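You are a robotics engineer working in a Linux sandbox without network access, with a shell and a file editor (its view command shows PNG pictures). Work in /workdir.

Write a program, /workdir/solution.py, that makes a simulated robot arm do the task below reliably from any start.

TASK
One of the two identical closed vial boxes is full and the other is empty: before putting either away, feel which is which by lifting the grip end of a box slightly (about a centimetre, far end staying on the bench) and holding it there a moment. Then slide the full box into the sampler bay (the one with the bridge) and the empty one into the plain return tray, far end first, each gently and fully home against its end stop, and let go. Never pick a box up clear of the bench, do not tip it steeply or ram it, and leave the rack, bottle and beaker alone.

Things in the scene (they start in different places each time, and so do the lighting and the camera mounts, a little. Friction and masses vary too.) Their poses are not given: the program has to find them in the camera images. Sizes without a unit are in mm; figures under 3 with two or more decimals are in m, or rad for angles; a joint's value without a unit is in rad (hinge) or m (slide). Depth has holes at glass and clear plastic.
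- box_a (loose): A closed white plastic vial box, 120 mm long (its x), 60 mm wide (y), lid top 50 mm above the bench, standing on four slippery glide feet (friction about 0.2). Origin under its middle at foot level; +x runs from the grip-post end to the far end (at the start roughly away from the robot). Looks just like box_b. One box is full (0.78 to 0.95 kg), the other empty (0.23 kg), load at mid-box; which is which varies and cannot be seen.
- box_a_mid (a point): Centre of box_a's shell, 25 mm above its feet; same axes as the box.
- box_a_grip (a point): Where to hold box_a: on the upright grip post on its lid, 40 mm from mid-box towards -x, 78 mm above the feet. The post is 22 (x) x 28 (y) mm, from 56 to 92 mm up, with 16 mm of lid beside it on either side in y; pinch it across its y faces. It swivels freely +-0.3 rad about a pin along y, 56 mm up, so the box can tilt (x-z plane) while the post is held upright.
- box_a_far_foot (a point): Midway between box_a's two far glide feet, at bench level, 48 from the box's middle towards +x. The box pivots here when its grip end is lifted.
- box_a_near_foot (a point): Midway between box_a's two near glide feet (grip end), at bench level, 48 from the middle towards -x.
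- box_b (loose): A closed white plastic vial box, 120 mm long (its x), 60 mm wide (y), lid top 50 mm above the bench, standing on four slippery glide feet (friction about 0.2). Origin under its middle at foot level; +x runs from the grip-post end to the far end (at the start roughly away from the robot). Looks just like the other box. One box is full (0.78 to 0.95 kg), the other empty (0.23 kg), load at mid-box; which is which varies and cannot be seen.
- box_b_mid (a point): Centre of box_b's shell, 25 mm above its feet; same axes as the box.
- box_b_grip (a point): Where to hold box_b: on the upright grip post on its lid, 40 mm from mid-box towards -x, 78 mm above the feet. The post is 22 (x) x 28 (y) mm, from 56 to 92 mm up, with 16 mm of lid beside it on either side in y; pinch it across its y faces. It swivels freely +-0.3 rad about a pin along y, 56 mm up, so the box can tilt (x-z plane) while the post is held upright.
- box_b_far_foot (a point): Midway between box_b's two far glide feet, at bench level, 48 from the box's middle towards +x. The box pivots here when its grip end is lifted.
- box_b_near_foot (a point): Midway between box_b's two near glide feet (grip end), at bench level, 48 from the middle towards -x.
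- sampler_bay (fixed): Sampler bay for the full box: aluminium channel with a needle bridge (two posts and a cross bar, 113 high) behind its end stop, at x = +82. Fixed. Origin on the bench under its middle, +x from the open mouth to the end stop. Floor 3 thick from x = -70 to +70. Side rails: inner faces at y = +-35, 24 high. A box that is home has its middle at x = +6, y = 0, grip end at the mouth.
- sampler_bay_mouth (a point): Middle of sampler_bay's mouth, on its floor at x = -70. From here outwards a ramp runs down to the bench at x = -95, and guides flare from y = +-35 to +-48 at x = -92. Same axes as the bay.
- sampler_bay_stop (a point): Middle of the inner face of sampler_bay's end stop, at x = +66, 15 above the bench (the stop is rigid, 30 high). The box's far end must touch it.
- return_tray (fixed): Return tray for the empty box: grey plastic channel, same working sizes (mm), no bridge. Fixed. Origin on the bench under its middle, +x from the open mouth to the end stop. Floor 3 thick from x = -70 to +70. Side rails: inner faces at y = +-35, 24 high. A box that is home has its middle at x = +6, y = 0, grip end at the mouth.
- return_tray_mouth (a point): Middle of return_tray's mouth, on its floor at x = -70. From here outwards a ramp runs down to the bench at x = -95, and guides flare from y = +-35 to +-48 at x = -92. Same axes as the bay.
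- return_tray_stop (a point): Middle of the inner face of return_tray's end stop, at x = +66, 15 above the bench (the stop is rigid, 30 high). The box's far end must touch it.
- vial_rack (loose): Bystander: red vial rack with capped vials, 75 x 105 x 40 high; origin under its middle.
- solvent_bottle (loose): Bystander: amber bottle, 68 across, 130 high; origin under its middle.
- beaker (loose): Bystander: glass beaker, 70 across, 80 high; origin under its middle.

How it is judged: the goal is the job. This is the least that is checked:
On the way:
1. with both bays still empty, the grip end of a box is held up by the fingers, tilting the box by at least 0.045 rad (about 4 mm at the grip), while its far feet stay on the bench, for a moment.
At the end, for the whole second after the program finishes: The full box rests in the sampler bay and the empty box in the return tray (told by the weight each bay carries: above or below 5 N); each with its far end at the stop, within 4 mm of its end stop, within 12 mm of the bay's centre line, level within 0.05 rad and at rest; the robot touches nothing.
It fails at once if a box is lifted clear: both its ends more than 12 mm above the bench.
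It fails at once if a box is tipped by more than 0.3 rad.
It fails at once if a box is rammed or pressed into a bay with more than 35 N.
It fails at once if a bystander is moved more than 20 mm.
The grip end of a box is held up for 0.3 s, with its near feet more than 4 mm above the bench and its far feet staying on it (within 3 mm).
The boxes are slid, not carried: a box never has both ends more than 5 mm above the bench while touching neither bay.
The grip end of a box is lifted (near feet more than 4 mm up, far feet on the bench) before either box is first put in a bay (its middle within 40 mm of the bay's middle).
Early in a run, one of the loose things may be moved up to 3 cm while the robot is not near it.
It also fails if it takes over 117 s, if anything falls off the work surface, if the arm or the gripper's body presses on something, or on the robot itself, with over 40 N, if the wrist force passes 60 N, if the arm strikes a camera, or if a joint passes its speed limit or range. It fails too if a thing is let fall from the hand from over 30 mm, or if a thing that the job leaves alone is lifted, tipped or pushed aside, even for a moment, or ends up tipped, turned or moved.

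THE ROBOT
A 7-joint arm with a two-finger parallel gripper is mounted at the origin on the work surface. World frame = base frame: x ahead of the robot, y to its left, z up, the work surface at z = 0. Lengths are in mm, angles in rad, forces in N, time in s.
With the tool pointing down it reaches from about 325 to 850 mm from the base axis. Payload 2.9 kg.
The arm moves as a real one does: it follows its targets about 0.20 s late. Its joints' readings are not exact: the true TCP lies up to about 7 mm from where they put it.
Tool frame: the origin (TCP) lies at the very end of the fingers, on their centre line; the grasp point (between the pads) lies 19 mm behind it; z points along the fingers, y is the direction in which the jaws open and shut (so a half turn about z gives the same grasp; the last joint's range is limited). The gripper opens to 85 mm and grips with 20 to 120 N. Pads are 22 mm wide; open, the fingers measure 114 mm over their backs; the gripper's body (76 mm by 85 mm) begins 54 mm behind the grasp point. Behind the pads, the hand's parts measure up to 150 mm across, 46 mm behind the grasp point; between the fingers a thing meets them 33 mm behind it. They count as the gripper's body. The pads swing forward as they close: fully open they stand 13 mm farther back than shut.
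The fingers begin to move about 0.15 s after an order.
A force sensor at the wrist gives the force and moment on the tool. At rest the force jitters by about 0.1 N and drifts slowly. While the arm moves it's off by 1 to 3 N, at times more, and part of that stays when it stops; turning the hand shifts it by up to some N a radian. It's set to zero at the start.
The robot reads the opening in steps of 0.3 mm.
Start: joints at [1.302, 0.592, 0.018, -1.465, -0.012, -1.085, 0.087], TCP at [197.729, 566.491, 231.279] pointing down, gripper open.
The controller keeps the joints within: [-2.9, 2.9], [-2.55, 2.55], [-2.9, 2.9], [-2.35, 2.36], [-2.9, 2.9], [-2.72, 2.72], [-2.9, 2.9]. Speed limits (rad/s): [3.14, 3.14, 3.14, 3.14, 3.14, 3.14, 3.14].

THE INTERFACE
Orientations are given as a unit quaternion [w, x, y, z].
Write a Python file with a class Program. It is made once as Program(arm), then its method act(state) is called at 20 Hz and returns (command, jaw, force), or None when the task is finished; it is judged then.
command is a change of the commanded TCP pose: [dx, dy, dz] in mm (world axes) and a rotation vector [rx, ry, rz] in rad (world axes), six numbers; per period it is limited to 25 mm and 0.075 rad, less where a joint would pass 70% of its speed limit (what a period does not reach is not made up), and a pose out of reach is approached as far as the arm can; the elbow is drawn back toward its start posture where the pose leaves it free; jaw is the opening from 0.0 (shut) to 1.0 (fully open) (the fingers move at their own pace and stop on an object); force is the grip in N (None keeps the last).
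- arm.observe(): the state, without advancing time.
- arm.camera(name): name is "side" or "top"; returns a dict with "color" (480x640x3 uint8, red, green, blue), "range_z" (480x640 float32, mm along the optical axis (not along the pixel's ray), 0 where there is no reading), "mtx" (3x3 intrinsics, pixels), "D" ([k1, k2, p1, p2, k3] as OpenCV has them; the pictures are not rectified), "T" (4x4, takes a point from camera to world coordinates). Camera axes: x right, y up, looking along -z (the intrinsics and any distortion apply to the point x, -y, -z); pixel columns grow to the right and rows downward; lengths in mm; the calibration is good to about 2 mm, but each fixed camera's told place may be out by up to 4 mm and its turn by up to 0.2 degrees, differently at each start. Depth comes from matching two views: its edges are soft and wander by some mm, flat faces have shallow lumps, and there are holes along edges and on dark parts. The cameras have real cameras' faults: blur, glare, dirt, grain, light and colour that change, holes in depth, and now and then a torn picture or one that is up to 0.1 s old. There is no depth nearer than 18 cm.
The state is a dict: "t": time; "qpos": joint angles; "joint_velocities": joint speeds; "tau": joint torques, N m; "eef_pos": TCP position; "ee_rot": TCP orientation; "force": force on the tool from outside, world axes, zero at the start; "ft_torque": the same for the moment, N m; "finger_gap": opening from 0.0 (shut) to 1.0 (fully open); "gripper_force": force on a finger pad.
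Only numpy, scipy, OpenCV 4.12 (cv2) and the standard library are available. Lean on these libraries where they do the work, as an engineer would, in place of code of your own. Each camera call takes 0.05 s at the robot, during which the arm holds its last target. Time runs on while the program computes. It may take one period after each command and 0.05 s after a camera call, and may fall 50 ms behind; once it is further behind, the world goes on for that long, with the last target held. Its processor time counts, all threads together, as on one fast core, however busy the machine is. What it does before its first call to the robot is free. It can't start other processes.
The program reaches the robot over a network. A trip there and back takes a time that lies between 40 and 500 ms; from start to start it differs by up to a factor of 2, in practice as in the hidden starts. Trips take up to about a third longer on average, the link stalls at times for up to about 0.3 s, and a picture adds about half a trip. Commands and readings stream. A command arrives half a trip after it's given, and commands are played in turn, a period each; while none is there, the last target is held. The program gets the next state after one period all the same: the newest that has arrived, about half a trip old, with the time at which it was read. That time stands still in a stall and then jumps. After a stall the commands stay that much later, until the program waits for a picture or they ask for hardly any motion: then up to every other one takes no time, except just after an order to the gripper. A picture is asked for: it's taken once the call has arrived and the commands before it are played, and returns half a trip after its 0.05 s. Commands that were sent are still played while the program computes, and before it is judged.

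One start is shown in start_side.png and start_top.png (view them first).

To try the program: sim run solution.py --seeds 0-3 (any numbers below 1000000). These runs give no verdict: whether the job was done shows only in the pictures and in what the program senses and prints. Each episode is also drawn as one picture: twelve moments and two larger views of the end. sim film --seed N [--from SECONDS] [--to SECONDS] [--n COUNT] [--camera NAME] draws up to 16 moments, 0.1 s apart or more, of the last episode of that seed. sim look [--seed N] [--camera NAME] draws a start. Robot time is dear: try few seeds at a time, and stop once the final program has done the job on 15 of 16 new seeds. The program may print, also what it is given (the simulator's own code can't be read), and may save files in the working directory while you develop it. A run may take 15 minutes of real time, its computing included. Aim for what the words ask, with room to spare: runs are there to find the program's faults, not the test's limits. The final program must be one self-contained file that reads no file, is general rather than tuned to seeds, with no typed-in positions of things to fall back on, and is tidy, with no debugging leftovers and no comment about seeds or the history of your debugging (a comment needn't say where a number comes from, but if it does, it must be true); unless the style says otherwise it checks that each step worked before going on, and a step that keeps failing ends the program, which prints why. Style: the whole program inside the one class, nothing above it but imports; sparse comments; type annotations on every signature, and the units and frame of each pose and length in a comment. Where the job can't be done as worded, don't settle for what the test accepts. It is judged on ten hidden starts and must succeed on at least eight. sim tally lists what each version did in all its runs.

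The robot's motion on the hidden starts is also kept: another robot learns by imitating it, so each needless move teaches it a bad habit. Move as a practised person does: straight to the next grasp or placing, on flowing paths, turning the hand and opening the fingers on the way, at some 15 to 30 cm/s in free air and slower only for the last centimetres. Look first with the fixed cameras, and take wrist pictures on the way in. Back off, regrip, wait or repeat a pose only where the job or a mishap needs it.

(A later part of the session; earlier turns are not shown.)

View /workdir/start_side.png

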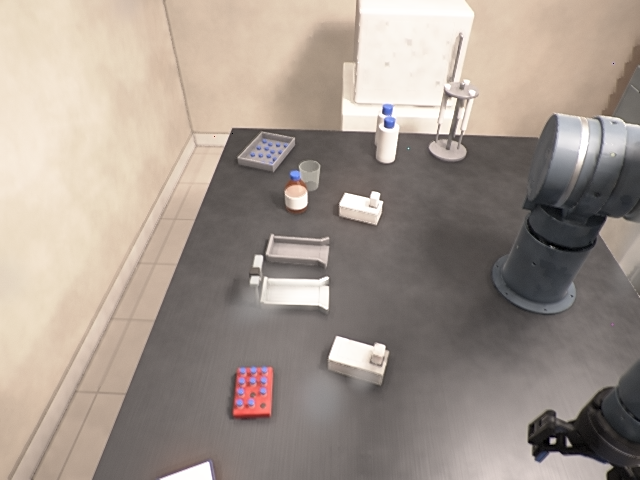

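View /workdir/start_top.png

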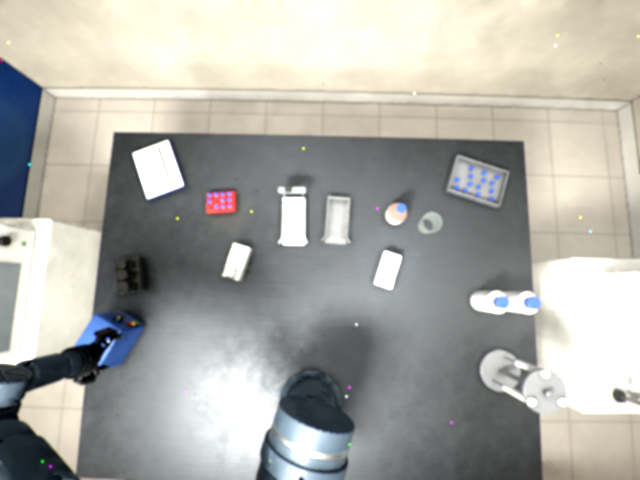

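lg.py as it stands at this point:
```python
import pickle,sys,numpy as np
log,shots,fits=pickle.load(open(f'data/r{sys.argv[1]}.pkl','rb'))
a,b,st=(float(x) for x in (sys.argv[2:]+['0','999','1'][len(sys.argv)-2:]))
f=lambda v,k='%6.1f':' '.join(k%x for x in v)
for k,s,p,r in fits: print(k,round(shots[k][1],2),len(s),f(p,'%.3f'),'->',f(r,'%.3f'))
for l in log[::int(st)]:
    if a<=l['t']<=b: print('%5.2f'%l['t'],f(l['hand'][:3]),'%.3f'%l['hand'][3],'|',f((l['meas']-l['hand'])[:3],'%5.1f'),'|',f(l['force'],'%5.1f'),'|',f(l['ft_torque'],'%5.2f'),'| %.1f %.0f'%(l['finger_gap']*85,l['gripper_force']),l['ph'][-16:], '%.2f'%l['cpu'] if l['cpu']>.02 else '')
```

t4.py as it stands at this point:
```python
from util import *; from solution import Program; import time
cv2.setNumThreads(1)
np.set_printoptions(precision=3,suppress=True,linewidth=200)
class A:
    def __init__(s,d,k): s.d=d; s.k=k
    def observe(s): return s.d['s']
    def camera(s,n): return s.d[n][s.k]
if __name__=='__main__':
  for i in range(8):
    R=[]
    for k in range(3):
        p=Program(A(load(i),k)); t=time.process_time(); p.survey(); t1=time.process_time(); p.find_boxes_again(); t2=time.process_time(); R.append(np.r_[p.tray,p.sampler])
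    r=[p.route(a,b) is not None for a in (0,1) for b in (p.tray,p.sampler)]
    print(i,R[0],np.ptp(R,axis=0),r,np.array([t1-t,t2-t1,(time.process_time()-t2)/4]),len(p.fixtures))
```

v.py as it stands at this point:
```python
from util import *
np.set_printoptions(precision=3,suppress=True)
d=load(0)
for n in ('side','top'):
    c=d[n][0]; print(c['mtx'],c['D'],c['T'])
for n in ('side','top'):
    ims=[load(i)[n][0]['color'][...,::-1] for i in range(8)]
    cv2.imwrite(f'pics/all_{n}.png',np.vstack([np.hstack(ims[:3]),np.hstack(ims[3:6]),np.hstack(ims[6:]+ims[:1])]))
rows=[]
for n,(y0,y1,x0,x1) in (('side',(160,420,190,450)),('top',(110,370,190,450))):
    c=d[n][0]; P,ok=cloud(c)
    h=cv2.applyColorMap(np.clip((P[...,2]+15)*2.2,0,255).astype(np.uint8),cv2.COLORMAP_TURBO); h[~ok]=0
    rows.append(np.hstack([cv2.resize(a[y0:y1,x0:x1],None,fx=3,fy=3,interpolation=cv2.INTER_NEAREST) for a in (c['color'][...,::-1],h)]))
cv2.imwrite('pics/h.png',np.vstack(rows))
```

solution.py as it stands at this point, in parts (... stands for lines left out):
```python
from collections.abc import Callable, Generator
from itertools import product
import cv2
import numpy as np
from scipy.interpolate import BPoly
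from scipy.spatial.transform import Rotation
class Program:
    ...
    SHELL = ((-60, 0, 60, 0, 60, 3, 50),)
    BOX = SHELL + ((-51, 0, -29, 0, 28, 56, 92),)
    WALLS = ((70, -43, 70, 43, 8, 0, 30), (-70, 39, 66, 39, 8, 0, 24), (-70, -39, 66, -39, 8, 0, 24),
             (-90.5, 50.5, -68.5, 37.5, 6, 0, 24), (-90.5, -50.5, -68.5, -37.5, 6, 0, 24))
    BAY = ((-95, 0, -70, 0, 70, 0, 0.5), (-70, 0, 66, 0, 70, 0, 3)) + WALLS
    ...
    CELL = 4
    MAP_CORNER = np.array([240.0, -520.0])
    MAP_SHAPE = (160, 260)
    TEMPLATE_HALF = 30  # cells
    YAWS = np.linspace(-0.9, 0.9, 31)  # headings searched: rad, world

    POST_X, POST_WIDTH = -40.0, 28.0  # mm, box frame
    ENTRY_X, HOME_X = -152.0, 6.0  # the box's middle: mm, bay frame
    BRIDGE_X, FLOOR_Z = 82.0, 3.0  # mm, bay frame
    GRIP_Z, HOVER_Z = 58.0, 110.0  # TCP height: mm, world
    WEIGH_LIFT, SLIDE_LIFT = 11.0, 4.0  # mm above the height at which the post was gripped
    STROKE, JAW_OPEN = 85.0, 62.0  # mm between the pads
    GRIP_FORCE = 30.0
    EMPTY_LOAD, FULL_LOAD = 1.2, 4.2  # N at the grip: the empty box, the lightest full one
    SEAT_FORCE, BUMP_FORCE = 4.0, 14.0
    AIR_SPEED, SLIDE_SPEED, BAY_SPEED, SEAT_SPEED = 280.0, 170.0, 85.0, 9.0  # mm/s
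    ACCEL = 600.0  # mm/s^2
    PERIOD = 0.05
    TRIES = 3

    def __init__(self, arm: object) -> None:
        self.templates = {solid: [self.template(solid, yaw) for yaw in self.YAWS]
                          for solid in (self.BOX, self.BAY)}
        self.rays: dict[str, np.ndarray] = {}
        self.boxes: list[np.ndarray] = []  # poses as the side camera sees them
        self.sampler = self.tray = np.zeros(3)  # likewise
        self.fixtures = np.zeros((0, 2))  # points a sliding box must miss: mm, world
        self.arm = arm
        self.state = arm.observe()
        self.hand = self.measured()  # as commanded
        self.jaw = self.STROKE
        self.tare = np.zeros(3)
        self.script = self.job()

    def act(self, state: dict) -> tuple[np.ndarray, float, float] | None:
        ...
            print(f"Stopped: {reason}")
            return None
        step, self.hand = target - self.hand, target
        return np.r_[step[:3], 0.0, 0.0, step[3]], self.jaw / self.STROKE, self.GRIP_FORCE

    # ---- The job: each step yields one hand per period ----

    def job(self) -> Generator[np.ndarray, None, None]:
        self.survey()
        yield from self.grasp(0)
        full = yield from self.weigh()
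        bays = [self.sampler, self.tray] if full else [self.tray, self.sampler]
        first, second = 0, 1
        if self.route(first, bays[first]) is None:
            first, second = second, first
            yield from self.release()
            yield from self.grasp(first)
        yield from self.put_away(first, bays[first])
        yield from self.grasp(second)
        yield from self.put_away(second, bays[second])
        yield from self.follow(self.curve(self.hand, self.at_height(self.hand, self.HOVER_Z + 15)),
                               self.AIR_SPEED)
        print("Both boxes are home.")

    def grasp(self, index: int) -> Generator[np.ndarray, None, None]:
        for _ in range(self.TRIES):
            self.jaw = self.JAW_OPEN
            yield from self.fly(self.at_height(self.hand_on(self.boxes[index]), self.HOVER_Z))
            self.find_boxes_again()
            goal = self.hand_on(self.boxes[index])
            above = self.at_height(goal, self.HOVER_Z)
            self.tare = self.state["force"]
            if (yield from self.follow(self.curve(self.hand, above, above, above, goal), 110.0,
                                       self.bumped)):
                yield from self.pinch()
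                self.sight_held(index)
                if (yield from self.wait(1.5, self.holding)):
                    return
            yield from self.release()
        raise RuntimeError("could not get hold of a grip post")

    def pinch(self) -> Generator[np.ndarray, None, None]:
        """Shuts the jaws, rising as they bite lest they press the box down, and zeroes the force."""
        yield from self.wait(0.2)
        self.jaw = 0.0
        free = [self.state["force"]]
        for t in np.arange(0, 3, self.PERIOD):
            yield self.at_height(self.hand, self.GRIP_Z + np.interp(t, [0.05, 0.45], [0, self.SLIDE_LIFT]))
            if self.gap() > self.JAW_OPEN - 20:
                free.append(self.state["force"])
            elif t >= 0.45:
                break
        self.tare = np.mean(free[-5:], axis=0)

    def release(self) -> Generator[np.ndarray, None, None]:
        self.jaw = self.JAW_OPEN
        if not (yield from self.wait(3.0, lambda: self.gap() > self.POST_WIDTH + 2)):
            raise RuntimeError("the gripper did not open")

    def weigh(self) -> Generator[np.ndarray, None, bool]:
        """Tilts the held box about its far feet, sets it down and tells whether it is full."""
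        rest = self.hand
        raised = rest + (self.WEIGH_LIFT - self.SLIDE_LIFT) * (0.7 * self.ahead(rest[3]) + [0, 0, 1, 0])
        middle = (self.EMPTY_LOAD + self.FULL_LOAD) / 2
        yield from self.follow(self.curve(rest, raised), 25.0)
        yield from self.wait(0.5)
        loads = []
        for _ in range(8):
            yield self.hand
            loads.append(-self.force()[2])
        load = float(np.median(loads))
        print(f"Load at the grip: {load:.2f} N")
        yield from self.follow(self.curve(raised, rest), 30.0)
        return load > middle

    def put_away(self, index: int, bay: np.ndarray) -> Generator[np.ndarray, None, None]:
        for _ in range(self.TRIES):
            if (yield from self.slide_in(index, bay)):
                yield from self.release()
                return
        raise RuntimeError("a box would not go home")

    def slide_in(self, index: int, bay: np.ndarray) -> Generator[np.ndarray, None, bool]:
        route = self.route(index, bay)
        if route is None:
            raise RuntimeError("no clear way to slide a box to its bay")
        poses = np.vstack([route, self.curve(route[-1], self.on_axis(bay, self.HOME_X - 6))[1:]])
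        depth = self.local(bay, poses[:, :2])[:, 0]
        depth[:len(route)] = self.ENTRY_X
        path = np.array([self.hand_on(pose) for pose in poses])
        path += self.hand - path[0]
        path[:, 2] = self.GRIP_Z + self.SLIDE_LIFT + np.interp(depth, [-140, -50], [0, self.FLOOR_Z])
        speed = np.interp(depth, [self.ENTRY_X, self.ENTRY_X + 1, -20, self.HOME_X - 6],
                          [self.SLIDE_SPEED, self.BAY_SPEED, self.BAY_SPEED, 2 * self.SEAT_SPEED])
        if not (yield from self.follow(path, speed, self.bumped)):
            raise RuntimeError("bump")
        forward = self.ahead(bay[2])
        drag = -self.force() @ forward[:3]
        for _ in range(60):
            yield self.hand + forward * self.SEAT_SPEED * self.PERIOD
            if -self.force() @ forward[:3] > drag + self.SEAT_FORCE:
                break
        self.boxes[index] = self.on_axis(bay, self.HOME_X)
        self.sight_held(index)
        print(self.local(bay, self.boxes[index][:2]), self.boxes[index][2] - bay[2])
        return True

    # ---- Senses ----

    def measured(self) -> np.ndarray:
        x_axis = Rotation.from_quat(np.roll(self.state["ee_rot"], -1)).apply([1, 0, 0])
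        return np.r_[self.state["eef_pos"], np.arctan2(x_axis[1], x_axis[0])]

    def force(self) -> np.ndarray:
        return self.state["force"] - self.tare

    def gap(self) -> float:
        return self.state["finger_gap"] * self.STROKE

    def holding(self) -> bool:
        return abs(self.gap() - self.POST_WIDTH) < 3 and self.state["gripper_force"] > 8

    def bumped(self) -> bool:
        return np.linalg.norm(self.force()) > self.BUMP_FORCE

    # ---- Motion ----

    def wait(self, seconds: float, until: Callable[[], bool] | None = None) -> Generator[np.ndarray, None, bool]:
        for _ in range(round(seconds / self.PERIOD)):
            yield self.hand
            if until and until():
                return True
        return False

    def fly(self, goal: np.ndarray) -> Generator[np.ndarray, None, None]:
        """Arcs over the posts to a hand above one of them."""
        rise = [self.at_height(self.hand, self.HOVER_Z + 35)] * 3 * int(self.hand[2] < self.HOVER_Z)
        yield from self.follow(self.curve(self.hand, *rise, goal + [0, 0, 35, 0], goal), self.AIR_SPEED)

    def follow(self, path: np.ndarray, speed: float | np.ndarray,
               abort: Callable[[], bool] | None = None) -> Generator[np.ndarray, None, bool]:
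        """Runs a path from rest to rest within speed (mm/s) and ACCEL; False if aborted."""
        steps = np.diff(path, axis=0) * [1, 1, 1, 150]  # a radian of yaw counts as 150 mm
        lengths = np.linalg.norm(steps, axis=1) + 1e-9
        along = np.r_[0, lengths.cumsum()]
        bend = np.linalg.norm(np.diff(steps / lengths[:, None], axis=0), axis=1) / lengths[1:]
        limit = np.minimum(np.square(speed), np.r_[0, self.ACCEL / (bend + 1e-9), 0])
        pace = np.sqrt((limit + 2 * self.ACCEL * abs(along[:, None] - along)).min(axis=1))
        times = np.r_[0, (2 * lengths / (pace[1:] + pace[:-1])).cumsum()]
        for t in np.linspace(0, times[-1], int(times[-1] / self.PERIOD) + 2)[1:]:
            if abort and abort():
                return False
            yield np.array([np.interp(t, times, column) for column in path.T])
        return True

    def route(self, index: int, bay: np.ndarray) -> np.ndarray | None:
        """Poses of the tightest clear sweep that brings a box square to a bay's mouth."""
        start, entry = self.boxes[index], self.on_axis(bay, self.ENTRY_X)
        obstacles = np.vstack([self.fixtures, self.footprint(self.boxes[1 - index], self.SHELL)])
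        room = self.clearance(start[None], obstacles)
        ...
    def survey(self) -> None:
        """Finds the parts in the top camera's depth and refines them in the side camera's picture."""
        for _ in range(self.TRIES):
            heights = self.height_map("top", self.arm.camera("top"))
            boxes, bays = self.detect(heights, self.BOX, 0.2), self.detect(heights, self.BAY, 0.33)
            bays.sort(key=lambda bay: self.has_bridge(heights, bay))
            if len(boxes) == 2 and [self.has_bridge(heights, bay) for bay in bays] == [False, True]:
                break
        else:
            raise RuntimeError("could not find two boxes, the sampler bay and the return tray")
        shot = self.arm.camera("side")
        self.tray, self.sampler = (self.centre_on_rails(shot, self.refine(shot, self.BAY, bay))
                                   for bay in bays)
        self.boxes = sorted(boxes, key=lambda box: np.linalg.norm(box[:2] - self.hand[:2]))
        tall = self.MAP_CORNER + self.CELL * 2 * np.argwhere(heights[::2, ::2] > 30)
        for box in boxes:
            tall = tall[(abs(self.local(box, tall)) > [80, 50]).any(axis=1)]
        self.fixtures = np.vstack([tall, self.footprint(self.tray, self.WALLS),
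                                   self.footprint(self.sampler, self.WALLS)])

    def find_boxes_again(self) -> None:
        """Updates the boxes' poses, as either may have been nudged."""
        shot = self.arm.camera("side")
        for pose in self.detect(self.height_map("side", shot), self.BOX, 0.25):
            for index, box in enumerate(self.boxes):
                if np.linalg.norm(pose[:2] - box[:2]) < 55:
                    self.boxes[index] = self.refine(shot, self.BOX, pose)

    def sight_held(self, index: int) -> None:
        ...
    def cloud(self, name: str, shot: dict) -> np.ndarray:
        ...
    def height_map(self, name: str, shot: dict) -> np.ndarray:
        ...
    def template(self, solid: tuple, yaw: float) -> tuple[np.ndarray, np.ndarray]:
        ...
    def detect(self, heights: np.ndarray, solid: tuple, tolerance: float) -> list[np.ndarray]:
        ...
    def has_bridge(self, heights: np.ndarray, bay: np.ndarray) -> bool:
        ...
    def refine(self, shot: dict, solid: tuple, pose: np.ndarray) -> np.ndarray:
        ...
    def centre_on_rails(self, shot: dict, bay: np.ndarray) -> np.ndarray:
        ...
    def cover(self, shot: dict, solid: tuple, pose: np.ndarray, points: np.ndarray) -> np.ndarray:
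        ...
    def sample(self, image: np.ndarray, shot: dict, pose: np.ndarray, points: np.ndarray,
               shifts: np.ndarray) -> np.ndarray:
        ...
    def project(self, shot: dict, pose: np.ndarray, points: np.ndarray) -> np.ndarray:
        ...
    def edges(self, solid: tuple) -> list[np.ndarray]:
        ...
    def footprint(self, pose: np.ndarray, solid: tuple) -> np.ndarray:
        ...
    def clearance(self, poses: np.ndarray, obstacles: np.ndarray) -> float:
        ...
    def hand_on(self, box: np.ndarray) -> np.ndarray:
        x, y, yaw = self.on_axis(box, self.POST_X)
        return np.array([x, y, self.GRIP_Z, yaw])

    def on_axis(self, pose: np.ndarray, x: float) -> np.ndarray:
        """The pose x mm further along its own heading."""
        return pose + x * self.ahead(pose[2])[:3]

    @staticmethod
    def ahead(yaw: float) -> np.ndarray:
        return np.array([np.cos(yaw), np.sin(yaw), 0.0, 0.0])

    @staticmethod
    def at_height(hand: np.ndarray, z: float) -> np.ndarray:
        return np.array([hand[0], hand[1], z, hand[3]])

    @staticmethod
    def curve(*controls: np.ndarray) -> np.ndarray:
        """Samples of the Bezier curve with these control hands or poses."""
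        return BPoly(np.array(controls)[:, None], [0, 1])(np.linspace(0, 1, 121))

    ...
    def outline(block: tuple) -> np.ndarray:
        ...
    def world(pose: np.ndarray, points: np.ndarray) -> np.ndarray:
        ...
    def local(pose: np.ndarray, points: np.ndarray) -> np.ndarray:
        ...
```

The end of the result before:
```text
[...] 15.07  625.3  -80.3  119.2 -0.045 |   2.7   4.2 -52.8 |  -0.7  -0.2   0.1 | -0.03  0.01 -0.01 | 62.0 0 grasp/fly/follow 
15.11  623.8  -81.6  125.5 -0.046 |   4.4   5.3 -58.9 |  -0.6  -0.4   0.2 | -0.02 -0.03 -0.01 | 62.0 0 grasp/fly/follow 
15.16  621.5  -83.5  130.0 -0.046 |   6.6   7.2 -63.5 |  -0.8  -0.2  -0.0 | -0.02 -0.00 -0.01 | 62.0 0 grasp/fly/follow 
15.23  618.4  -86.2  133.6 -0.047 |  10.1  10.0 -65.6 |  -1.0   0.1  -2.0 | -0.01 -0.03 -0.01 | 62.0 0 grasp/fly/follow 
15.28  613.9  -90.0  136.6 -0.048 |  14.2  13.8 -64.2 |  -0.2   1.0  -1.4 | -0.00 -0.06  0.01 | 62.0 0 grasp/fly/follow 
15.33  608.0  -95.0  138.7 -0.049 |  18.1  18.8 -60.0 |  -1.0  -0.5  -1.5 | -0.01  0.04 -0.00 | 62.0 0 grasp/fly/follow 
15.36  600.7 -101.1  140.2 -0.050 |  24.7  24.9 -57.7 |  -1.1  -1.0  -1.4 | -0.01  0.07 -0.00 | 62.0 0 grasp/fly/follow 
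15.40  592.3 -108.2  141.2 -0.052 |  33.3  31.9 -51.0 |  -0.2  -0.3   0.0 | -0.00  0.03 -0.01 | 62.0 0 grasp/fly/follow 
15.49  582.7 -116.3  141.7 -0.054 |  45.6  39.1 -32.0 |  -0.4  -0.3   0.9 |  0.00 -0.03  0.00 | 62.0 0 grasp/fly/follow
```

```bash
cd /workdir; python3 lg.py 361.54 18.3 25.2 3| tail -n +11; cat > ov.py <<'E'
from t4 import *; import sys
p=Program(A(load(0),0)); T=[]
for n in sys.argv[1:]:
  log,shots,fits=pickle.load(open(f'data/r{n}.pkl','rb'))
  for k,solid,_,r in fits[2:]:
    c=shots[k][2]; e=p.edges(solid)[0]; e=e[p.cover(c,solid,r,e)==0]
    px=p.project(c,r,e); o=px.mean(0).astype(int)-[48,45]
    im=cv2.resize(c['color'][o[1]:o[1]+75,o[0]:o[0]+96,::-1],None,fx=5,fy=5,interpolation=cv2.INTER_CUBIC)
    im=cv2.convertScaleAbs(im,alpha=255/np.percentile(im,99))
    for q in (px-o+.5)*5-.5: cv2.circle(im,tuple(np.rint(q).astype(int)),1,(0,0,255),-1)
    cv2.putText(im,f'{n} {shots[k][1]:.1f}',(5,20),0,.6,(0,255,255)); T.append(im)
T+=[T[0]*0]*(-len(T)%4)
cv2.imwrite('pics/h.png',np.vstack([np.hstack(T[i:i+4]) for i in range(0,len(T),4)]))
E
python3 ov.py 361.54
```

View /workdir/pics/h.png

```text
18.34  423.7 -248.9   61.0 -0.105 |   1.2   2.7  -0.0 |  -0.5   0.2  -0.1 | -0.02  0.00 -0.00 | 62.0 0 grasp/pinch 
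18.56  423.7 -248.9   62.0 -0.105 |   2.1   2.6  -1.0 |  -1.0  -0.2  -0.2 | -0.01  0.02 -0.00 | 50.3 0 grasp/pinch 
19.12  423.7 -248.1   62.0 -0.105 |   1.7   3.9  -1.0 |  -0.5  -1.0   2.2 | -0.21 -0.12  0.00 | 27.4 36 /slide_in/follow 
19.27  423.5 -237.1   62.0 -0.101 |   0.6  -6.8  -0.9 |   0.0   0.0  -0.1 | -0.03 -0.07 -0.00 | 27.4 35 /slide_in/follow 
19.42  423.1 -214.1   62.0 -0.095 |   0.7 -30.5   0.6 |  -0.3   0.1  -1.3 | -0.01 -0.03  0.00 | 27.4 35 /slide_in/follow 
19.57  423.0 -188.9   62.0 -0.087 |   1.6 -55.3   1.9 |  -0.9  -0.6  -1.4 | -0.13  0.05 -0.02 | 27.4 35 /slide_in/follow 
19.73  423.1 -163.7   62.0 -0.079 |   5.2 -71.4   3.8 |   0.6  -2.1  -0.8 | -0.26 -0.17 -0.03 | 27.4 35 /slide_in/follow 
19.88  423.5 -138.5   62.0 -0.072 |   2.3 -74.2   3.1 |  -0.4  -0.3  -1.6 | -0.12  0.03 -0.03 | 27.4 35 /slide_in/follow 
19.96  424.1 -113.3   62.0 -0.064 |   1.6 -85.7   3.2 |  -0.8   0.0  -1.0 | -0.11  0.01 -0.03 | 27.4 35 /slide_in/follow 
20.17  425.0  -88.1   62.0 -0.057 |   1.2 -76.2   3.5 |  -0.8   0.2  -0.5 | -0.11  0.01 -0.03 | 27.4 35 /slide_in/follow 
20.32  426.3  -63.0   62.0 -0.049 |  -0.0 -79.4   3.6 |  -0.6  -1.4  -1.5 | -0.17  0.04 -0.02 | 27.4 35 /slide_in/follow 
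20.48  428.1  -37.8   62.0 -0.042 |  -1.3 -81.4   3.5 |  -0.3  -1.1  -2.4 | -0.11  0.02 -0.03 | 27.4 35 /slide_in/follow 
20.61  430.4  -12.7   62.0 -0.034 |  -2.9 -84.4   3.6 |  -1.7  -2.3  -1.9 | -0.09  0.01 -0.03 | 27.4 35 /slide_in/follow 
20.74  433.6   12.3   62.0 -0.027 |  -5.2 -87.0   3.6 |  -1.3  -1.0  -1.7 | -0.10  0.02 -0.02 | 27.4 35 /slide_in/follow 
20.93  438.0   37.1   62.0 -0.019 |  -7.8 -81.1   3.7 |  -0.8  -1.8  -1.8 | -0.09  0.02 -0.02 | 27.4 35 /slide_in/follow 
21.07  444.7   61.3   62.0 -0.012 | -13.3 -81.7   4.1 |  -1.2  -0.9  -1.1 | -0.08  0.01 -0.03 | 27.4 35 /slide_in/follow 
21.23  455.7   80.1   62.0 -0.006 | -24.1 -74.6   4.5 |  -2.9  -1.0  -3.4 | -0.08  0.13 -0.03 | 27.4 35 /slide_in/follow 
21.34  467.8   83.7   62.0 -0.005 | -29.9 -58.8   6.4 |  -0.5  -0.1  -1.4 | -0.07  0.05 -0.02 | 27.4 35 /slide_in/follow 
21.52  480.4   83.5   62.1 -0.005 | -35.5 -29.4   7.3 |  -1.9   0.1  -2.3 | -0.10  0.06 -0.02 | 27.4 35 /slide_in/follow 
21.67  493.0   83.2   62.6 -0.005 | -39.6  -7.2   6.1 |  -0.7   1.0  -0.5 |  0.01  0.07 -0.03 | 27.4 35 /slide_in/follow 
21.80  505.6   83.0   63.0 -0.005 | -42.1  -0.7   3.6 |  -0.4   1.1  -0.6 |  0.07  0.06  0.00 | 27.4 35 /slide_in/follow 
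21.98  518.2   82.7   63.4 -0.005 | -41.8   4.8   1.4 |  -1.9   0.2  -1.3 |  0.12  0.14  0.01 | 27.4 35 /slide_in/follow 
22.11  530.8   82.5   63.8 -0.005 | -42.9   4.9   1.0 |  -0.6   1.0  -1.2 |  0.03  0.11  0.01 | 27.4 35 /slide_in/follow 
22.27  543.4   82.2   64.2 -0.005 | -41.0   3.8   1.0 |  -0.0  -0.2  -1.1 |  0.00  0.08 -0.00 | 27.4 35 /slide_in/follow 
22.41  556.0   82.0   64.7 -0.005 | -42.4   3.6   0.8 |  -1.0  -0.4  -1.6 |  0.02  0.07  0.01 | 27.4 35 /slide_in/follow 
22.58  568.6   81.7   65.0 -0.005 | -40.3   3.5   0.8 |   0.5   0.7  -0.4 |  0.01  0.07 -0.00 | 27.4 35 /slide_in/follow 
22.72  581.2   81.5   65.0 -0.005 | -41.7   3.6   1.2 |  -1.1  -1.3  -0.8 |  0.01  0.08  0.00 | 27.4 35 /slide_in/follow 
22.87  593.9   81.2   65.0 -0.005 | -41.7   3.6   1.6 |  -0.6  -0.2  -1.1 |  0.01  0.07 -0.01 | 27.4 35 /slide_in/follow 
23.01  604.7   81.0   65.0 -0.005 | -40.6   3.6   2.0 |  -0.3   0.1  -0.4 |  0.01  0.07  0.01 | 27.4 35 /slide_in/follow 
23.18  611.4   80.9   65.0 -0.005 | -33.3   3.5   2.1 |   0.0  -0.2  -1.2 |  0.00  0.07  0.01 | 27.4 35 /slide_in/follow 
23.32  615.3   80.8   65.0 -0.005 | -24.7   3.3   2.1 |  -2.0   0.3  -0.7 |  0.01  0.07 -0.00 | 27.4 35 /slide_in/follow 
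23.46  616.9   80.8   65.0 -0.005 | -15.8   3.1   2.0 |  -1.0   0.2  -1.0 |  0.01  0.03  0.01 | 27.4 35 ut_away/slide_in 
23.62  618.2   80.7   65.0 -0.005 |  -8.3   2.9   1.9 |  -0.7  -0.4  -1.0 |  0.00  0.04 -0.00 | 27.4 35 ut_away/slide_in 
23.76  619.6   80.7   65.0 -0.005 |  -4.6   2.8   2.2 |  -0.8   0.0  -1.0 |  0.00  0.04 -0.00 | 27.4 35 ut_away/slide_in 
23.93  620.9   80.7   65.0 -0.005 |  -2.9   2.9   2.4 |  -0.9  -0.1  -1.3 | -0.00  0.05 -0.00 | 27.4 35 ut_away/slide_in 
24.07  622.3   80.7   65.0 -0.005 |  -2.7   2.9   2.5 |  -1.1   0.1  -1.2 | -0.00  0.06  0.00 | 27.4 35 ut_away/slide_in 
24.18  623.6   80.6   65.0 -0.005 |  -3.0   2.9   2.5 |  -1.0  -0.0  -0.7 |  0.00  0.05  0.00 | 27.4 35 ut_away/slide_in 
24.38  625.0   80.6   65.0 -0.005 |  -2.6   2.9   2.4 |  -0.9  -0.1  -1.2 |  0.00  0.06  0.00 | 27.4 35 ut_away/slide_in 
24.46  626.3   80.6   65.0 -0.005 |  -3.2   2.9   2.4 |  -0.9  -0.1  -0.9 | -0.01  0.12  0.00 | 27.4 35 ut_away/slide_in 
25.10  626.8   80.6   65.0 -0.005 |  -3.6   2.2   1.1 | -15.0   0.1   4.5 |  0.08  3.16  0.19 | 27.4 36 way/release/wait
```

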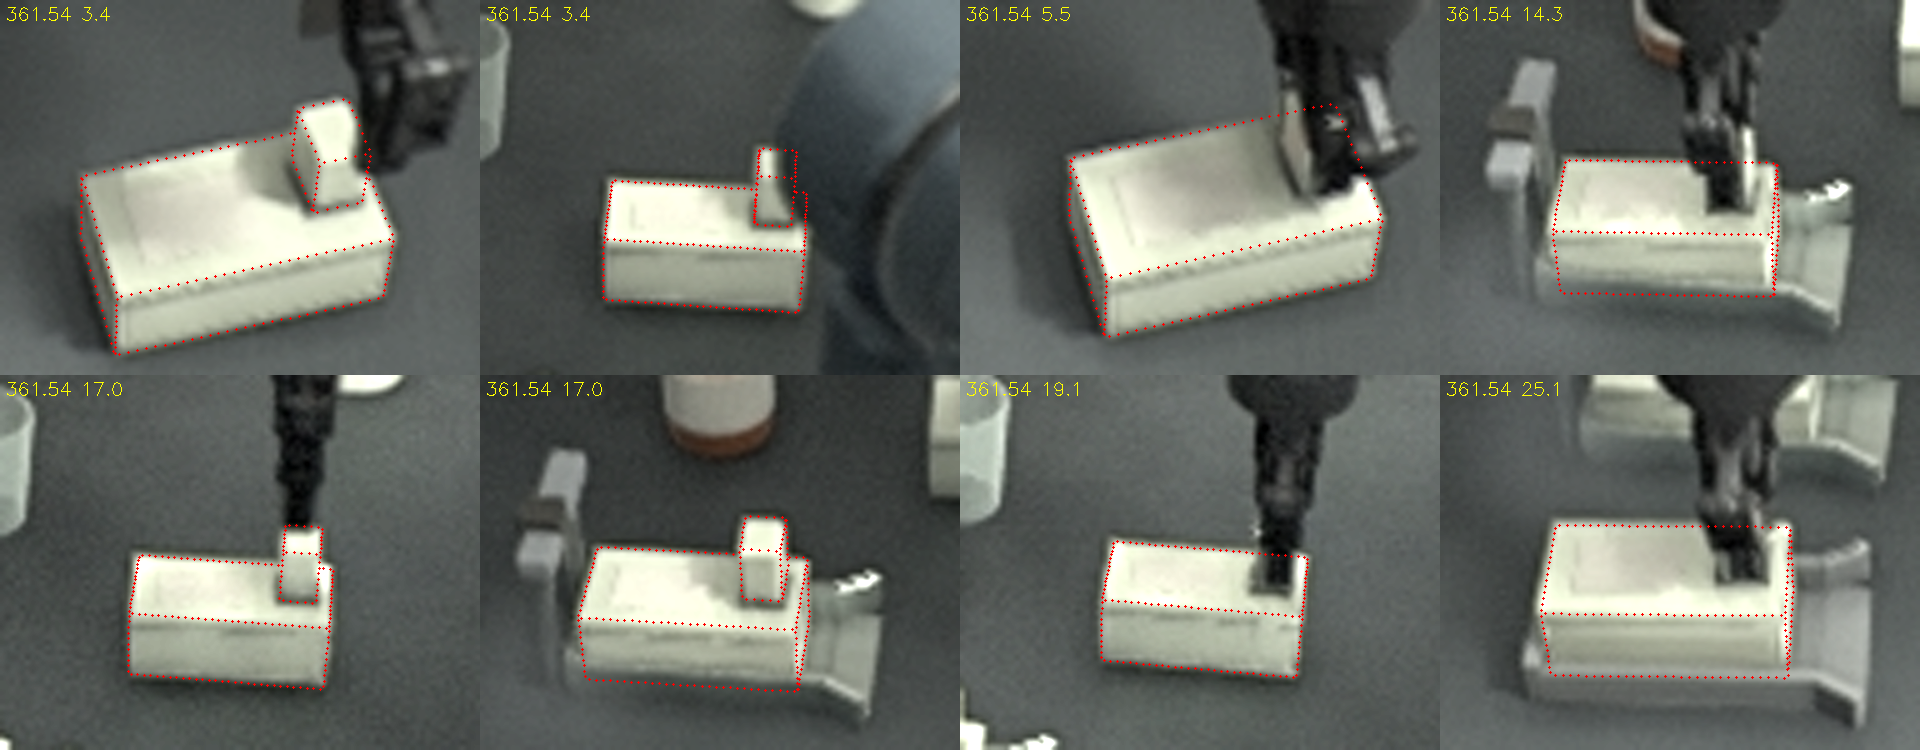

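```bash
cd /workdir; python3 - <<'E'
s=open('solution.py').read()
a=s.index('    def job'); b=s.index('    # ---- Senses')
s=s[:a]+'''    def job(self) -> Generator[np.ndarray, None, None]:
        self.survey()
        full = yield from self.weigh_first()
        bays = [self.sampler, self.tray] if full else [self.tray, self.sampler]
        first, second = 0, 1
        if self.route(first, bays[first]) is None:  # the other box is in the way
            first, second = second, first
            yield from self.set_down()
            yield from self.grasp(first)
        yield from self.put_away(first, bays[first])
        yield from self.grasp(second, also_see=(first,))
        yield from self.put_away(second, bays[second])
        yield from self.withdraw(second)
        for index in (second, first) * (self.TRIES - 1):
            if not self.is_home(index, bays[index]):
                yield from self.grasp(index)
                yield from self.put_away(index, bays[index])
                yield from self.withdraw(index)
        if not all(self.is_home(index, bay) for index, bay in enumerate(bays)):
            raise RuntimeError("a box is still seen short of its end stop")
        print("Both boxes are home.")

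    def grasp(self, index: int, also_see: tuple[int, ...] = ()) -> Generator[np.ndarray, None, None]:
        for _ in range(self.TRIES):
            self.jaw = self.JAW_OPEN
            yield from self.fly(self.at_height(self.hand_on(self.boxes[index]), self.HOVER_Z))
            self.look("side", index, *also_see)
            if (yield from self.descend(self.hand_on(self.boxes[index]))):
                yield from self.pinch()
                self.sight_held(index)
                if (yield from self.wait(1.5, self.holding)):
                    return
            yield from self.release()
        raise RuntimeError("could not get hold of a grip post")

    def descend(self, goal: np.ndarray) -> Generator[np.ndarray, None, bool]:
        above = self.at_height(goal, self.HOVER_Z)
        for hand in self.timed(self.curve(self.hand, above, above, above, goal), self.DESCENT_SPEED):
            if self.bumped():
                return False
            yield hand
        return True

    def pinch(self) -> Generator[np.ndarray, None, None]:
        """Shuts the jaws, rising as they bite lest they press the box down, and zeroes the force."""
        yield from self.wait(0.2)
        self.jaw = 0.0
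        start, free = self.hand, [self.state["force"]]
        for t in np.arange(0, 3, self.PERIOD):
            yield start + [0, 0, np.interp(t, [0.05, 0.45], [0, self.SLIDE_LIFT]), 0]
            if self.gap() > self.JAW_OPEN - 15:
                free.append(self.state["force"])
            elif t >= 0.45:
                break
        self.tare = np.mean(free[-5:], axis=0)

    def weigh_first(self) -> Generator[np.ndarray, None, bool]:
        """Grasps the nearer box, tilts it about its far feet, and tells whether it is full."""
        for _ in range(self.TRIES):
            yield from self.grasp(0)
            low = self.hand
            high = low + (self.WEIGH_LIFT - self.SLIDE_LIFT) * (0.65 * self.ahead(low[3]) + [0, 0, 1, 0])
            yield from self.timed(self.curve(low, high), self.TILT_SPEED)
            self.look("top", 1)  # while the arm settles
            yield from self.wait(0.25)
            loads = []
            for _ in range(8):
                yield self.hand
                loads.append(-self.force()[2])
            yield from self.timed(self.curve(high, low), self.TILT_SPEED)
            load = float(np.median(loads))
            print(f"Load at the grip: {load:.2f} N")
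            if self.holding() and not self.EMPTY_BELOW <= load <= self.FULL_ABOVE:
                return load > self.FULL_ABOVE
            yield from self.set_down()
        raise RuntimeError("could not tell whether the box is full")

    def put_away(self, index: int, bay: np.ndarray) -> Generator[np.ndarray, None, None]:
        for _ in range(self.TRIES):
            path, speeds = self.slide_path(index, bay)
            if (yield from self.slide(path, speeds, bay)) and (yield from self.seat(bay)):
                yield from self.release()
                return
            if not self.holding():
                raise RuntimeError("the grip post slipped from the fingers")
            yield from self.back_off(index, path)
        yield from self.release()
        raise RuntimeError("a box would not go home")

    def slide(self, path: np.ndarray, speeds: np.ndarray, bay: np.ndarray) -> Generator[np.ndarray, None, bool]:
        trim = np.zeros(4)
        for hand in self.timed(path, speeds):
            if self.bumped() or self.gap() < self.POST_WIDTH / 2:
                return False
            trim += self.give(bay)
            yield hand + trim
        return True

    def seat(self, bay: np.ndarray) -> Generator[np.ndarray, None, bool]:
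        """Creeps up to the end stop: the quieter moment tells of the touch, the force confirms it."""
        forward, left = self.ahead(bay[2]), self.ahead(bay[2] + np.pi / 2)
        start, moments, pushes = self.hand, [], []
        for _ in range(200):
            moments.append(self.state["ft_torque"] @ left[:3])
            pushes.append(-self.force() @ forward[:3])
            if moments[-1] > np.median(moments[-15:]) + self.TOUCH_MOMENT or self.bumped():
                firm = min(np.median(pushes[-15:]) + self.SEAT_FORCE, self.BUMP_FORCE / 2)
                yield self.hand - 1.5 * forward
                if (yield from self.wait(0.6, lambda: -self.force() @ forward[:3] > firm)):
                    return self.depth(bay) > self.HOME_X - 10
            if (self.hand - start) @ forward > 25 or self.bumped():
                break
            read_at = self.state["t"]
            yield self.hand + self.SEAT_SPEED * self.PERIOD * forward + self.give(bay)
            if self.state["t"] == read_at:  # the link has stalled: do not push on blind
                yield from self.wait(1.0, lambda: self.state["t"] > read_at)
        return False

    def back_off(self, index: int, path: np.ndarray) -> Generator[np.ndarray, None, None]:
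        """Draws a snagged box back along its path, out of the bay, and sights it afresh."""
        here = self.measured()
        reached = np.linalg.norm(path[:, :2] - here[:2], axis=1).argmin()
        back = path[max(min(reached - 10, self.SAMPLES - 1), 0)]
        while np.linalg.norm((here - self.hand)[:2]) > 1:
            yield self.hand + ((here - self.hand) * [1, 1, 0, 0]).clip(-15, 15)
        yield from self.timed(self.curve(self.hand, self.at_height(self.hand, path[:, 2].max()), back),
                              self.BAY_SPEED)
        yield from self.wait(0.4)
        self.boxes[index] = self.held(self.hand)
        self.sight_held(index)

    def set_down(self) -> Generator[np.ndarray, None, None]:
        rest = self.at_height(self.hand, self.GRIP_Z + self.REST_LIFT)
        yield from self.timed(self.curve(self.hand, rest), self.TILT_SPEED)
        yield from self.wait(0.2)
        yield from self.release()

    def release(self) -> Generator[np.ndarray, None, None]:
        self.jaw = self.JAW_OPEN
        if not (yield from self.wait(3.0, lambda: self.gap() > self.POST_WIDTH + 2)):
            raise RuntimeError("the gripper did not open")

    def withdraw(self, index: int) -> Generator[np.ndarray, None, None]:
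        clear = self.at_height(self.hand, self.HOVER_Z + 20)
        yield from self.timed(self.curve(self.hand, clear), self.AIR_SPEED)
        self.look("side", index)

'''+s[b:]
a=s.index('    # ---- Motion'); b=s.index('    def route')
s=s[:a]+'''    def held(self, hand: np.ndarray) -> np.ndarray:
        """Pose of the box held by this hand."""
        return self.on_axis((hand - self.grip_offset)[[0, 1, 3]], -self.POST_X)

    def depth(self, bay: np.ndarray) -> float:
        """Where the held box's middle is by the arm's readings: mm, x of the bay frame."""
        return self.local(bay, self.held(self.measured())[:2])[0]

    def is_home(self, index: int, bay: np.ndarray) -> bool:
        x, y = self.local(bay, self.boxes[index][:2])
        return x > self.HOME_X - 3.5 and abs(y) < 15

    # ---- Motion ----

    def wait(self, seconds: float, until: Callable[[], bool] | None = None) -> Generator[np.ndarray, None, bool]:
        for _ in range(round(seconds / self.PERIOD)):
            yield self.hand
            if until and until():
                return True
        return False

    def fly(self, goal: np.ndarray) -> np.ndarray:
        """Hands that arc over the posts to a goal above one of them."""
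        rise = [self.at_height(self.hand, self.HOVER_Z + 35)] * 3 if self.hand[2] < self.HOVER_Z else []
        return self.timed(self.curve(self.hand, *rise, goal + [0, 0, 35, 0], goal), self.AIR_SPEED)

    def timed(self, path: np.ndarray, speed: float | np.ndarray) -> np.ndarray:
        """One hand per period along a path, from rest to rest, within speed (mm/s) and ACCEL."""
        steps = np.diff(path, axis=0) * [1, 1, 1, 150]  # a radian of yaw counts as 150 mm
        lengths = np.linalg.norm(steps, axis=1) + 1e-9
        along = np.r_[0, lengths.cumsum()]
        bend = np.linalg.norm(np.diff(steps / lengths[:, None], axis=0), axis=1) / lengths[1:]
        limit = np.minimum(np.square(speed), np.r_[0, self.ACCEL / (bend + 1e-9), 0])
        pace = np.sqrt((limit + 2 * self.ACCEL * abs(along[:, None] - along)).min(axis=1))
        times = np.r_[0, (2 * lengths / (pace[1:] + pace[:-1])).cumsum()]
        ticks = np.linspace(0, times[-1], int(times[-1] / self.PERIOD) + 2)[1:]
        return np.column_stack([np.interp(ticks, times, column) for column in path.T])

    def give(self, bay: np.ndarray) -> np.ndarray:
        """This period's shift of the hand (mm, world) away from a rail or floor that it presses on."""
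        left = self.ahead(bay[2] + np.pi / 2)
        side = self.force() @ left[:3] if self.depth(bay) > self.ENTRY_X else 0.0
        sideways = np.interp(side, [-6, -2, 2, 6], [-6, 0, 0, 6])  # N to mm/s
        upward = np.interp(self.force()[2], [4, 12], [0, 3])
        return (sideways * left + [0, 0, upward, 0]) * self.PERIOD

    def slide_path(self, index: int, bay: np.ndarray) -> tuple[np.ndarray, np.ndarray]:
        """The path, and speeds (mm/s) along it, that take the held box to just short of the stop."""
        start, near_x = self.boxes[index], self.HOME_X - 5
        if self.floor_under(start) > 0:
            to_go = near_x - self.local(bay, start[:2])[0]
            route, run = start[None], self.curve(start, start + to_go * self.ahead(bay[2])[:3])
        elif (route := self.route(index, bay)) is not None:
            run = self.curve(route[-1], self.on_axis(bay, near_x))
        else:
            raise RuntimeError("no clear way to slide a box to its bay")
        x = np.r_[[self.ENTRY_X] * len(route), self.local(bay, run[1:, :2])[:, 0]]
        path = np.array([self.hand_on(pose) for pose in (*route, *run[1:])])
        path += self.hand - path[0]
        path[:, 2] -= np.interp(x, [-25, near_x], [0, self.SLIDE_LIFT - self.REST_LIFT])
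        return path, np.interp(x, [self.ENTRY_X, self.ENTRY_X + 1, -35, near_x],
                               [self.SLIDE_SPEED, self.BAY_SPEED, self.BAY_SPEED, 1.5 * self.SEAT_SPEED])

'''+s[b:]
a=s.index('    def find_boxes_again'); b=s.index('    def cloud')
s=s[:a]+'''    def look(self, name: str, *indices: int) -> None:
        """Updates these boxes' poses from one camera, as they may have been nudged."""
        for _ in range(self.TRIES):
            shot = self.arm.camera(name)
            found = {index: pose for pose in self.detect(self.height_map(name, shot), self.BOX, 0.3)
                     for index in indices if np.linalg.norm(pose[:2] - self.boxes[index][:2]) < 55}
            for index, pose in found.items():
                self.boxes[index] = self.refine(shot, self.BOX, pose) if name == "side" else pose + self.top_to_side
            if indices[0] in found:
                return
        raise RuntimeError(f"the {name} camera has lost sight of a box")

    def sight_held(self, index: int) -> None:
        """Measures where the jaws have put the box, which takes out the arm's and camera's offsets."""
        x, y, _ = self.refine(self.arm.camera("side"), self.HELD_SHELL, self.boxes[index])
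        self.boxes[index] = np.array([x, y, self.hand[3]])
        self.grip_offset = self.hand - self.hand_on(self.boxes[index])

'''+s[b:]
s=s.replace('''        self.boxes = sorted(boxes, key=lambda box: np.linalg.norm(box[:2] - self.hand[:2]))
''','''        self.top_to_side = (self.tray + self.sampler - sum(bays)) * [0.5, 0.5, 0]
        self.boxes = sorted(boxes + self.top_to_side, key=lambda box: np.linalg.norm(box[:2] - self.hand[:2]))
''')
s=s.replace('''        return np.array([x, y, self.GRIP_Z, yaw])
''','''        return np.array([x, y, self.GRIP_Z + self.floor_under(box), yaw])

    def floor_under(self, box: np.ndarray) -> float:
        """Height (mm) to allow for a bay's ramp and floor under a box at this pose."""
        for bay in (self.sampler, self.tray):
            x, y = self.local(bay, box[:2])
            if abs(y) < 20:
                return np.interp(x, [-130, -50], [0, self.FLOOR_Z])
        return 0.0
''')
s=s.replace('''    WALLS = (''','''    HELD_SHELL = ((-60, 0, 60, 0, 60, 4, 51.5),)
    WALLS = (''')
a=s.index('    WEIGH_LIFT,'); b=s.index('    ACCEL =')
s=s[:a]+'''    WEIGH_LIFT, SLIDE_LIFT, REST_LIFT = 11.0, 4.0, 1.5  # mm above where the post was gripped
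    STROKE, JAW_OPEN = 85.0, 62.0  # mm between the pads
    GRIP_FORCE, SEAT_FORCE, BUMP_FORCE = 30.0, 3.5, 22.0  # N
    TOUCH_MOMENT = 0.3  # N m
    EMPTY_BELOW, FULL_ABOVE = 2.3, 3.2  # N; the grip bears 1.2 of the empty box, 4.2 or more of the full
    AIR_SPEED, SLIDE_SPEED, DESCENT_SPEED = 280.0, 170.0, 110.0  # mm/s
    BAY_SPEED, TILT_SPEED, SEAT_SPEED = 85.0, 25.0, 8.0  # mm/s
'''+s[b:]
s=s.replace("    PERIOD = 0.05\n","    PERIOD = 0.05  # s\n    SAMPLES = 121  # per curve\n")
s=s.replace('''    @staticmethod
    def curve(*controls''','''    @classmethod
    def curve(cls, *controls''').replace("np.linspace(0, 1, 121)","np.linspace(0, 1, cls.SAMPLES)")
s=s.replace('''        self.arm = arm
''','''        self.top_to_side = np.zeros(3)  # what to add to a pose seen by the top camera
        self.grip_offset = np.zeros(4)  # the hand as commanded, less the hand on the box as seen
        self.arm = arm
''').replace("self.tare = np.zeros(3)","self.tare = np.zeros(3)  # N, world")
open('solution.py','w').write(s)
E
cat >> tail.txt <<'E'
    def look(s, n, *ix):
        o = [b.copy() for b in s.boxes]; super().look(n, *ix)
        for i in ix:
            b = s.boxes[i]; h = [(k, s.local(y, b[:2]).round(1)) for k, y in (('sampler', s.sampler), ('tray', s.tray)) if np.linalg.norm(b[:2] - y[:2]) < 50]
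            print('%.1f look' % s.state['t'], n, i, h or (b, b - o[i]))
    def put_away(s, i, bay):
        k = len(s.log); yield from super().put_away(i, bay)
        L = s.log[k:]; F = np.array([l['force'] - l['tare'] for l in L]); sl = np.array([l['ph'].endswith('slide') for l in L])
        print('%.1f put' % s.state['t'], 'sampler' if bay is s.sampler else 'tray', 'off', s.grip_offset[:2].round(1), 'slideFz med %.1f' % np.median(F[sl, 2]), 'slide max', np.r_[abs(F[sl, :2]).max(0), F[sl, 2].max()].round(1), 'seat max', np.r_[abs(F[~sl, :2]).max(0), F[~sl, 2].max()].round(1), 'depth %.1f' % s.dd, 'creep %.1f' % (.05 * sum('seat' in l['ph'] for l in L)), 'BACK' if any('back' in l['ph'] for l in L) else '')
    def seat(s, bay):
        r = yield from super().seat(bay); s.dd = s.depth(bay); return r
E
python3 - <<'E'
s=open('/workdir/solution.py').read()
s=s.replace('''(yield from self.seat(bay)):
''','''(yield from self.seat(bay)):
                self.boxes[index] = self.held(self.measured())
''')
open('/workdir/solution.py','w').write(s)
E
cat solution.py tail.txt > dev.py && sim run dev.py --seeds 0-3
```

```text
seed 0: ran (25.19 s, 0.51 s of it while the program computed)
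  peaks (forces smoothed over 0.04 s; joint_speed as a share of its limit): {'wrist_N': 11.42, 'joint_speed': 0.2}
  printed:
    3.0 look side 0 (array([472.286, 234.357,  -0.32 ]), array([ 1.081, -1.607, -0.08 ]))
    6.0 look top 1 (array([ 475.204, -216.036,    0.06 ]), array([ 0.  ,  0.  , -0.06]))
    Load at the grip: 4.14 N
    12.7 put sampler off [0.  0.5] slideFz med -3.5 slide max [ 4.6  3.7 -1. ] seat max [10.7  2.4  0.3] depth 9.1 creep 1.4 
    15.0 look side 1 (array([ 478.357, -213.357,    0.105]), array([3.153, 2.678, 0.045]))
    15.0 look side 0 [('sampler', array([ 6.8, -3.2]))]
    22.5 put tray off [ 0.5 -5.6] slideFz med -1.5 slide max [2.8 2.5 0.1] seat max [10.4  1.1  5.2] depth 8.6 creep 1.4 
    23.2 look side 1 [('tray', array([  6.6, -10.2]))]
    Both boxes are home.
    log 376.57
seed 1: ran (27.68 s, 0.52 s of it while the program computed)
  peaks (forces smoothed over 0.04 s; joint_speed as a share of its limit): {'wrist_N': 15.92, 'joint_speed': 0.15}
  printed:
    3.0 look side 0 (array([470.143, 287.143,   0.265]), array([ 1.504, -1.322,  0.025]))
    5.9 look top 1 (array([ 464.639, -251.535,   -0.06 ]), array([0., 0., 0.]))
    Load at the grip: 4.89 N
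    14.5 put sampler off [-0.5  0.5] slideFz med -4.3 slide max [ 3.9  5.6 -2.7] seat max [10.7  4.3 -0.4] depth 12.8 creep 1.9 
    16.3 look side 1 (array([ 463.5  , -253.071,   -0.095]), array([-1.139, -1.537, -0.035]))
    16.3 look side 0 [('sampler', array([ 6.2, -7.5]))]
    25.1 put tray off [-0.9 -3.7] slideFz med -1.1 slide max [2.2 4.3 3.1] seat max [13.3  4.5  8.8] depth 5.5 creep 1.0 
    25.8 look side 1 [('tray', array([ 4.6, -4.6]))]
    Both boxes are home.
    log 361.54
seed 2: ran (27.21 s, 0.5 s of it while the program computed)
  peaks (forces smoothed over 0.04 s; joint_speed as a share of its limit): {'wrist_N': 14.84, 'joint_speed': 0.16}
  printed:
    3.0 look side 0 (array([470.643, 239.   ,  -0.32 ]), array([-1.363, -3.43 , -0.14 ]))
    5.9 look top 1 (array([ 480.006, -225.57 ,   -0.24 ]), array([0., 0., 0.]))
    Load at the grip: 5.38 N
    14.2 put sampler off [ 0.  -5.6] slideFz med -4.5 slide max [ 4.3  3.1 -2.7] seat max [10.6  2.2 -0.8] depth 12.9 creep 1.9 
    16.0 look side 1 (array([ 481.643, -224.5  ,   -0.245]), array([ 1.637,  1.07 , -0.005]))
    16.0 look side 0 [('sampler', array([ 8.2, -4.7]))]
    24.6 put tray off [-1.  -7.9] slideFz med -0.8 slide max [16.8  5.7  7.3] seat max [11.2  1.9  5.2] depth 8.8 creep 1.4 
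    25.3 look side 1 [('tray', array([ 6.9, -7.2]))]
    Both boxes are home.
    log 371.21
seed 3: ran (25.01 s, 0.5 s of it while the program computed)
  peaks (forces smoothed over 0.04 s; joint_speed as a share of its limit): {'wrist_N': 11.12, 'joint_speed': 0.15}
  printed:
    3.1 look side 0 (array([458.143, 228.786,  -0.02 ]), array([-3.489, -0.322, -0.08 ]))
    6.0 look top 1 (array([ 461.632, -258.892,   -0.18 ]), array([0., 0., 0.]))
    Load at the grip: 1.04 N
    12.6 put tray off [-0.5  0. ] slideFz med -1.0 slide max [1.8 1.5 1. ] seat max [10.1  2.2  2.7] depth 7.5 creep 1.2 
    14.9 look side 1 (array([ 458.143, -258.143,   -0.185]), array([-3.489,  0.749, -0.005]))
    14.9 look side 0 [('tray', array([ 5.7, -4.7]))]
    22.4 put sampler off [1. 0.] slideFz med -3.9 slide max [5.1 3.7 1.8] seat max [10.8  1.8  3.2] depth 6.6 creep 1.1 
    23.1 look side 1 [('sampler', array([ 6.1, -8. ]))]
    Both boxes are home.
    log 384.48
seed 0 drawn, picture: /workdir/pics/film_15_0.png
seed 1 drawn, picture: /workdir/pics/film_15_1.png
seed 2 drawn, picture: /workdir/pics/film_15_2.png
seed 3 drawn, picture: /workdir/pics/film_15_3.png
4 run
```

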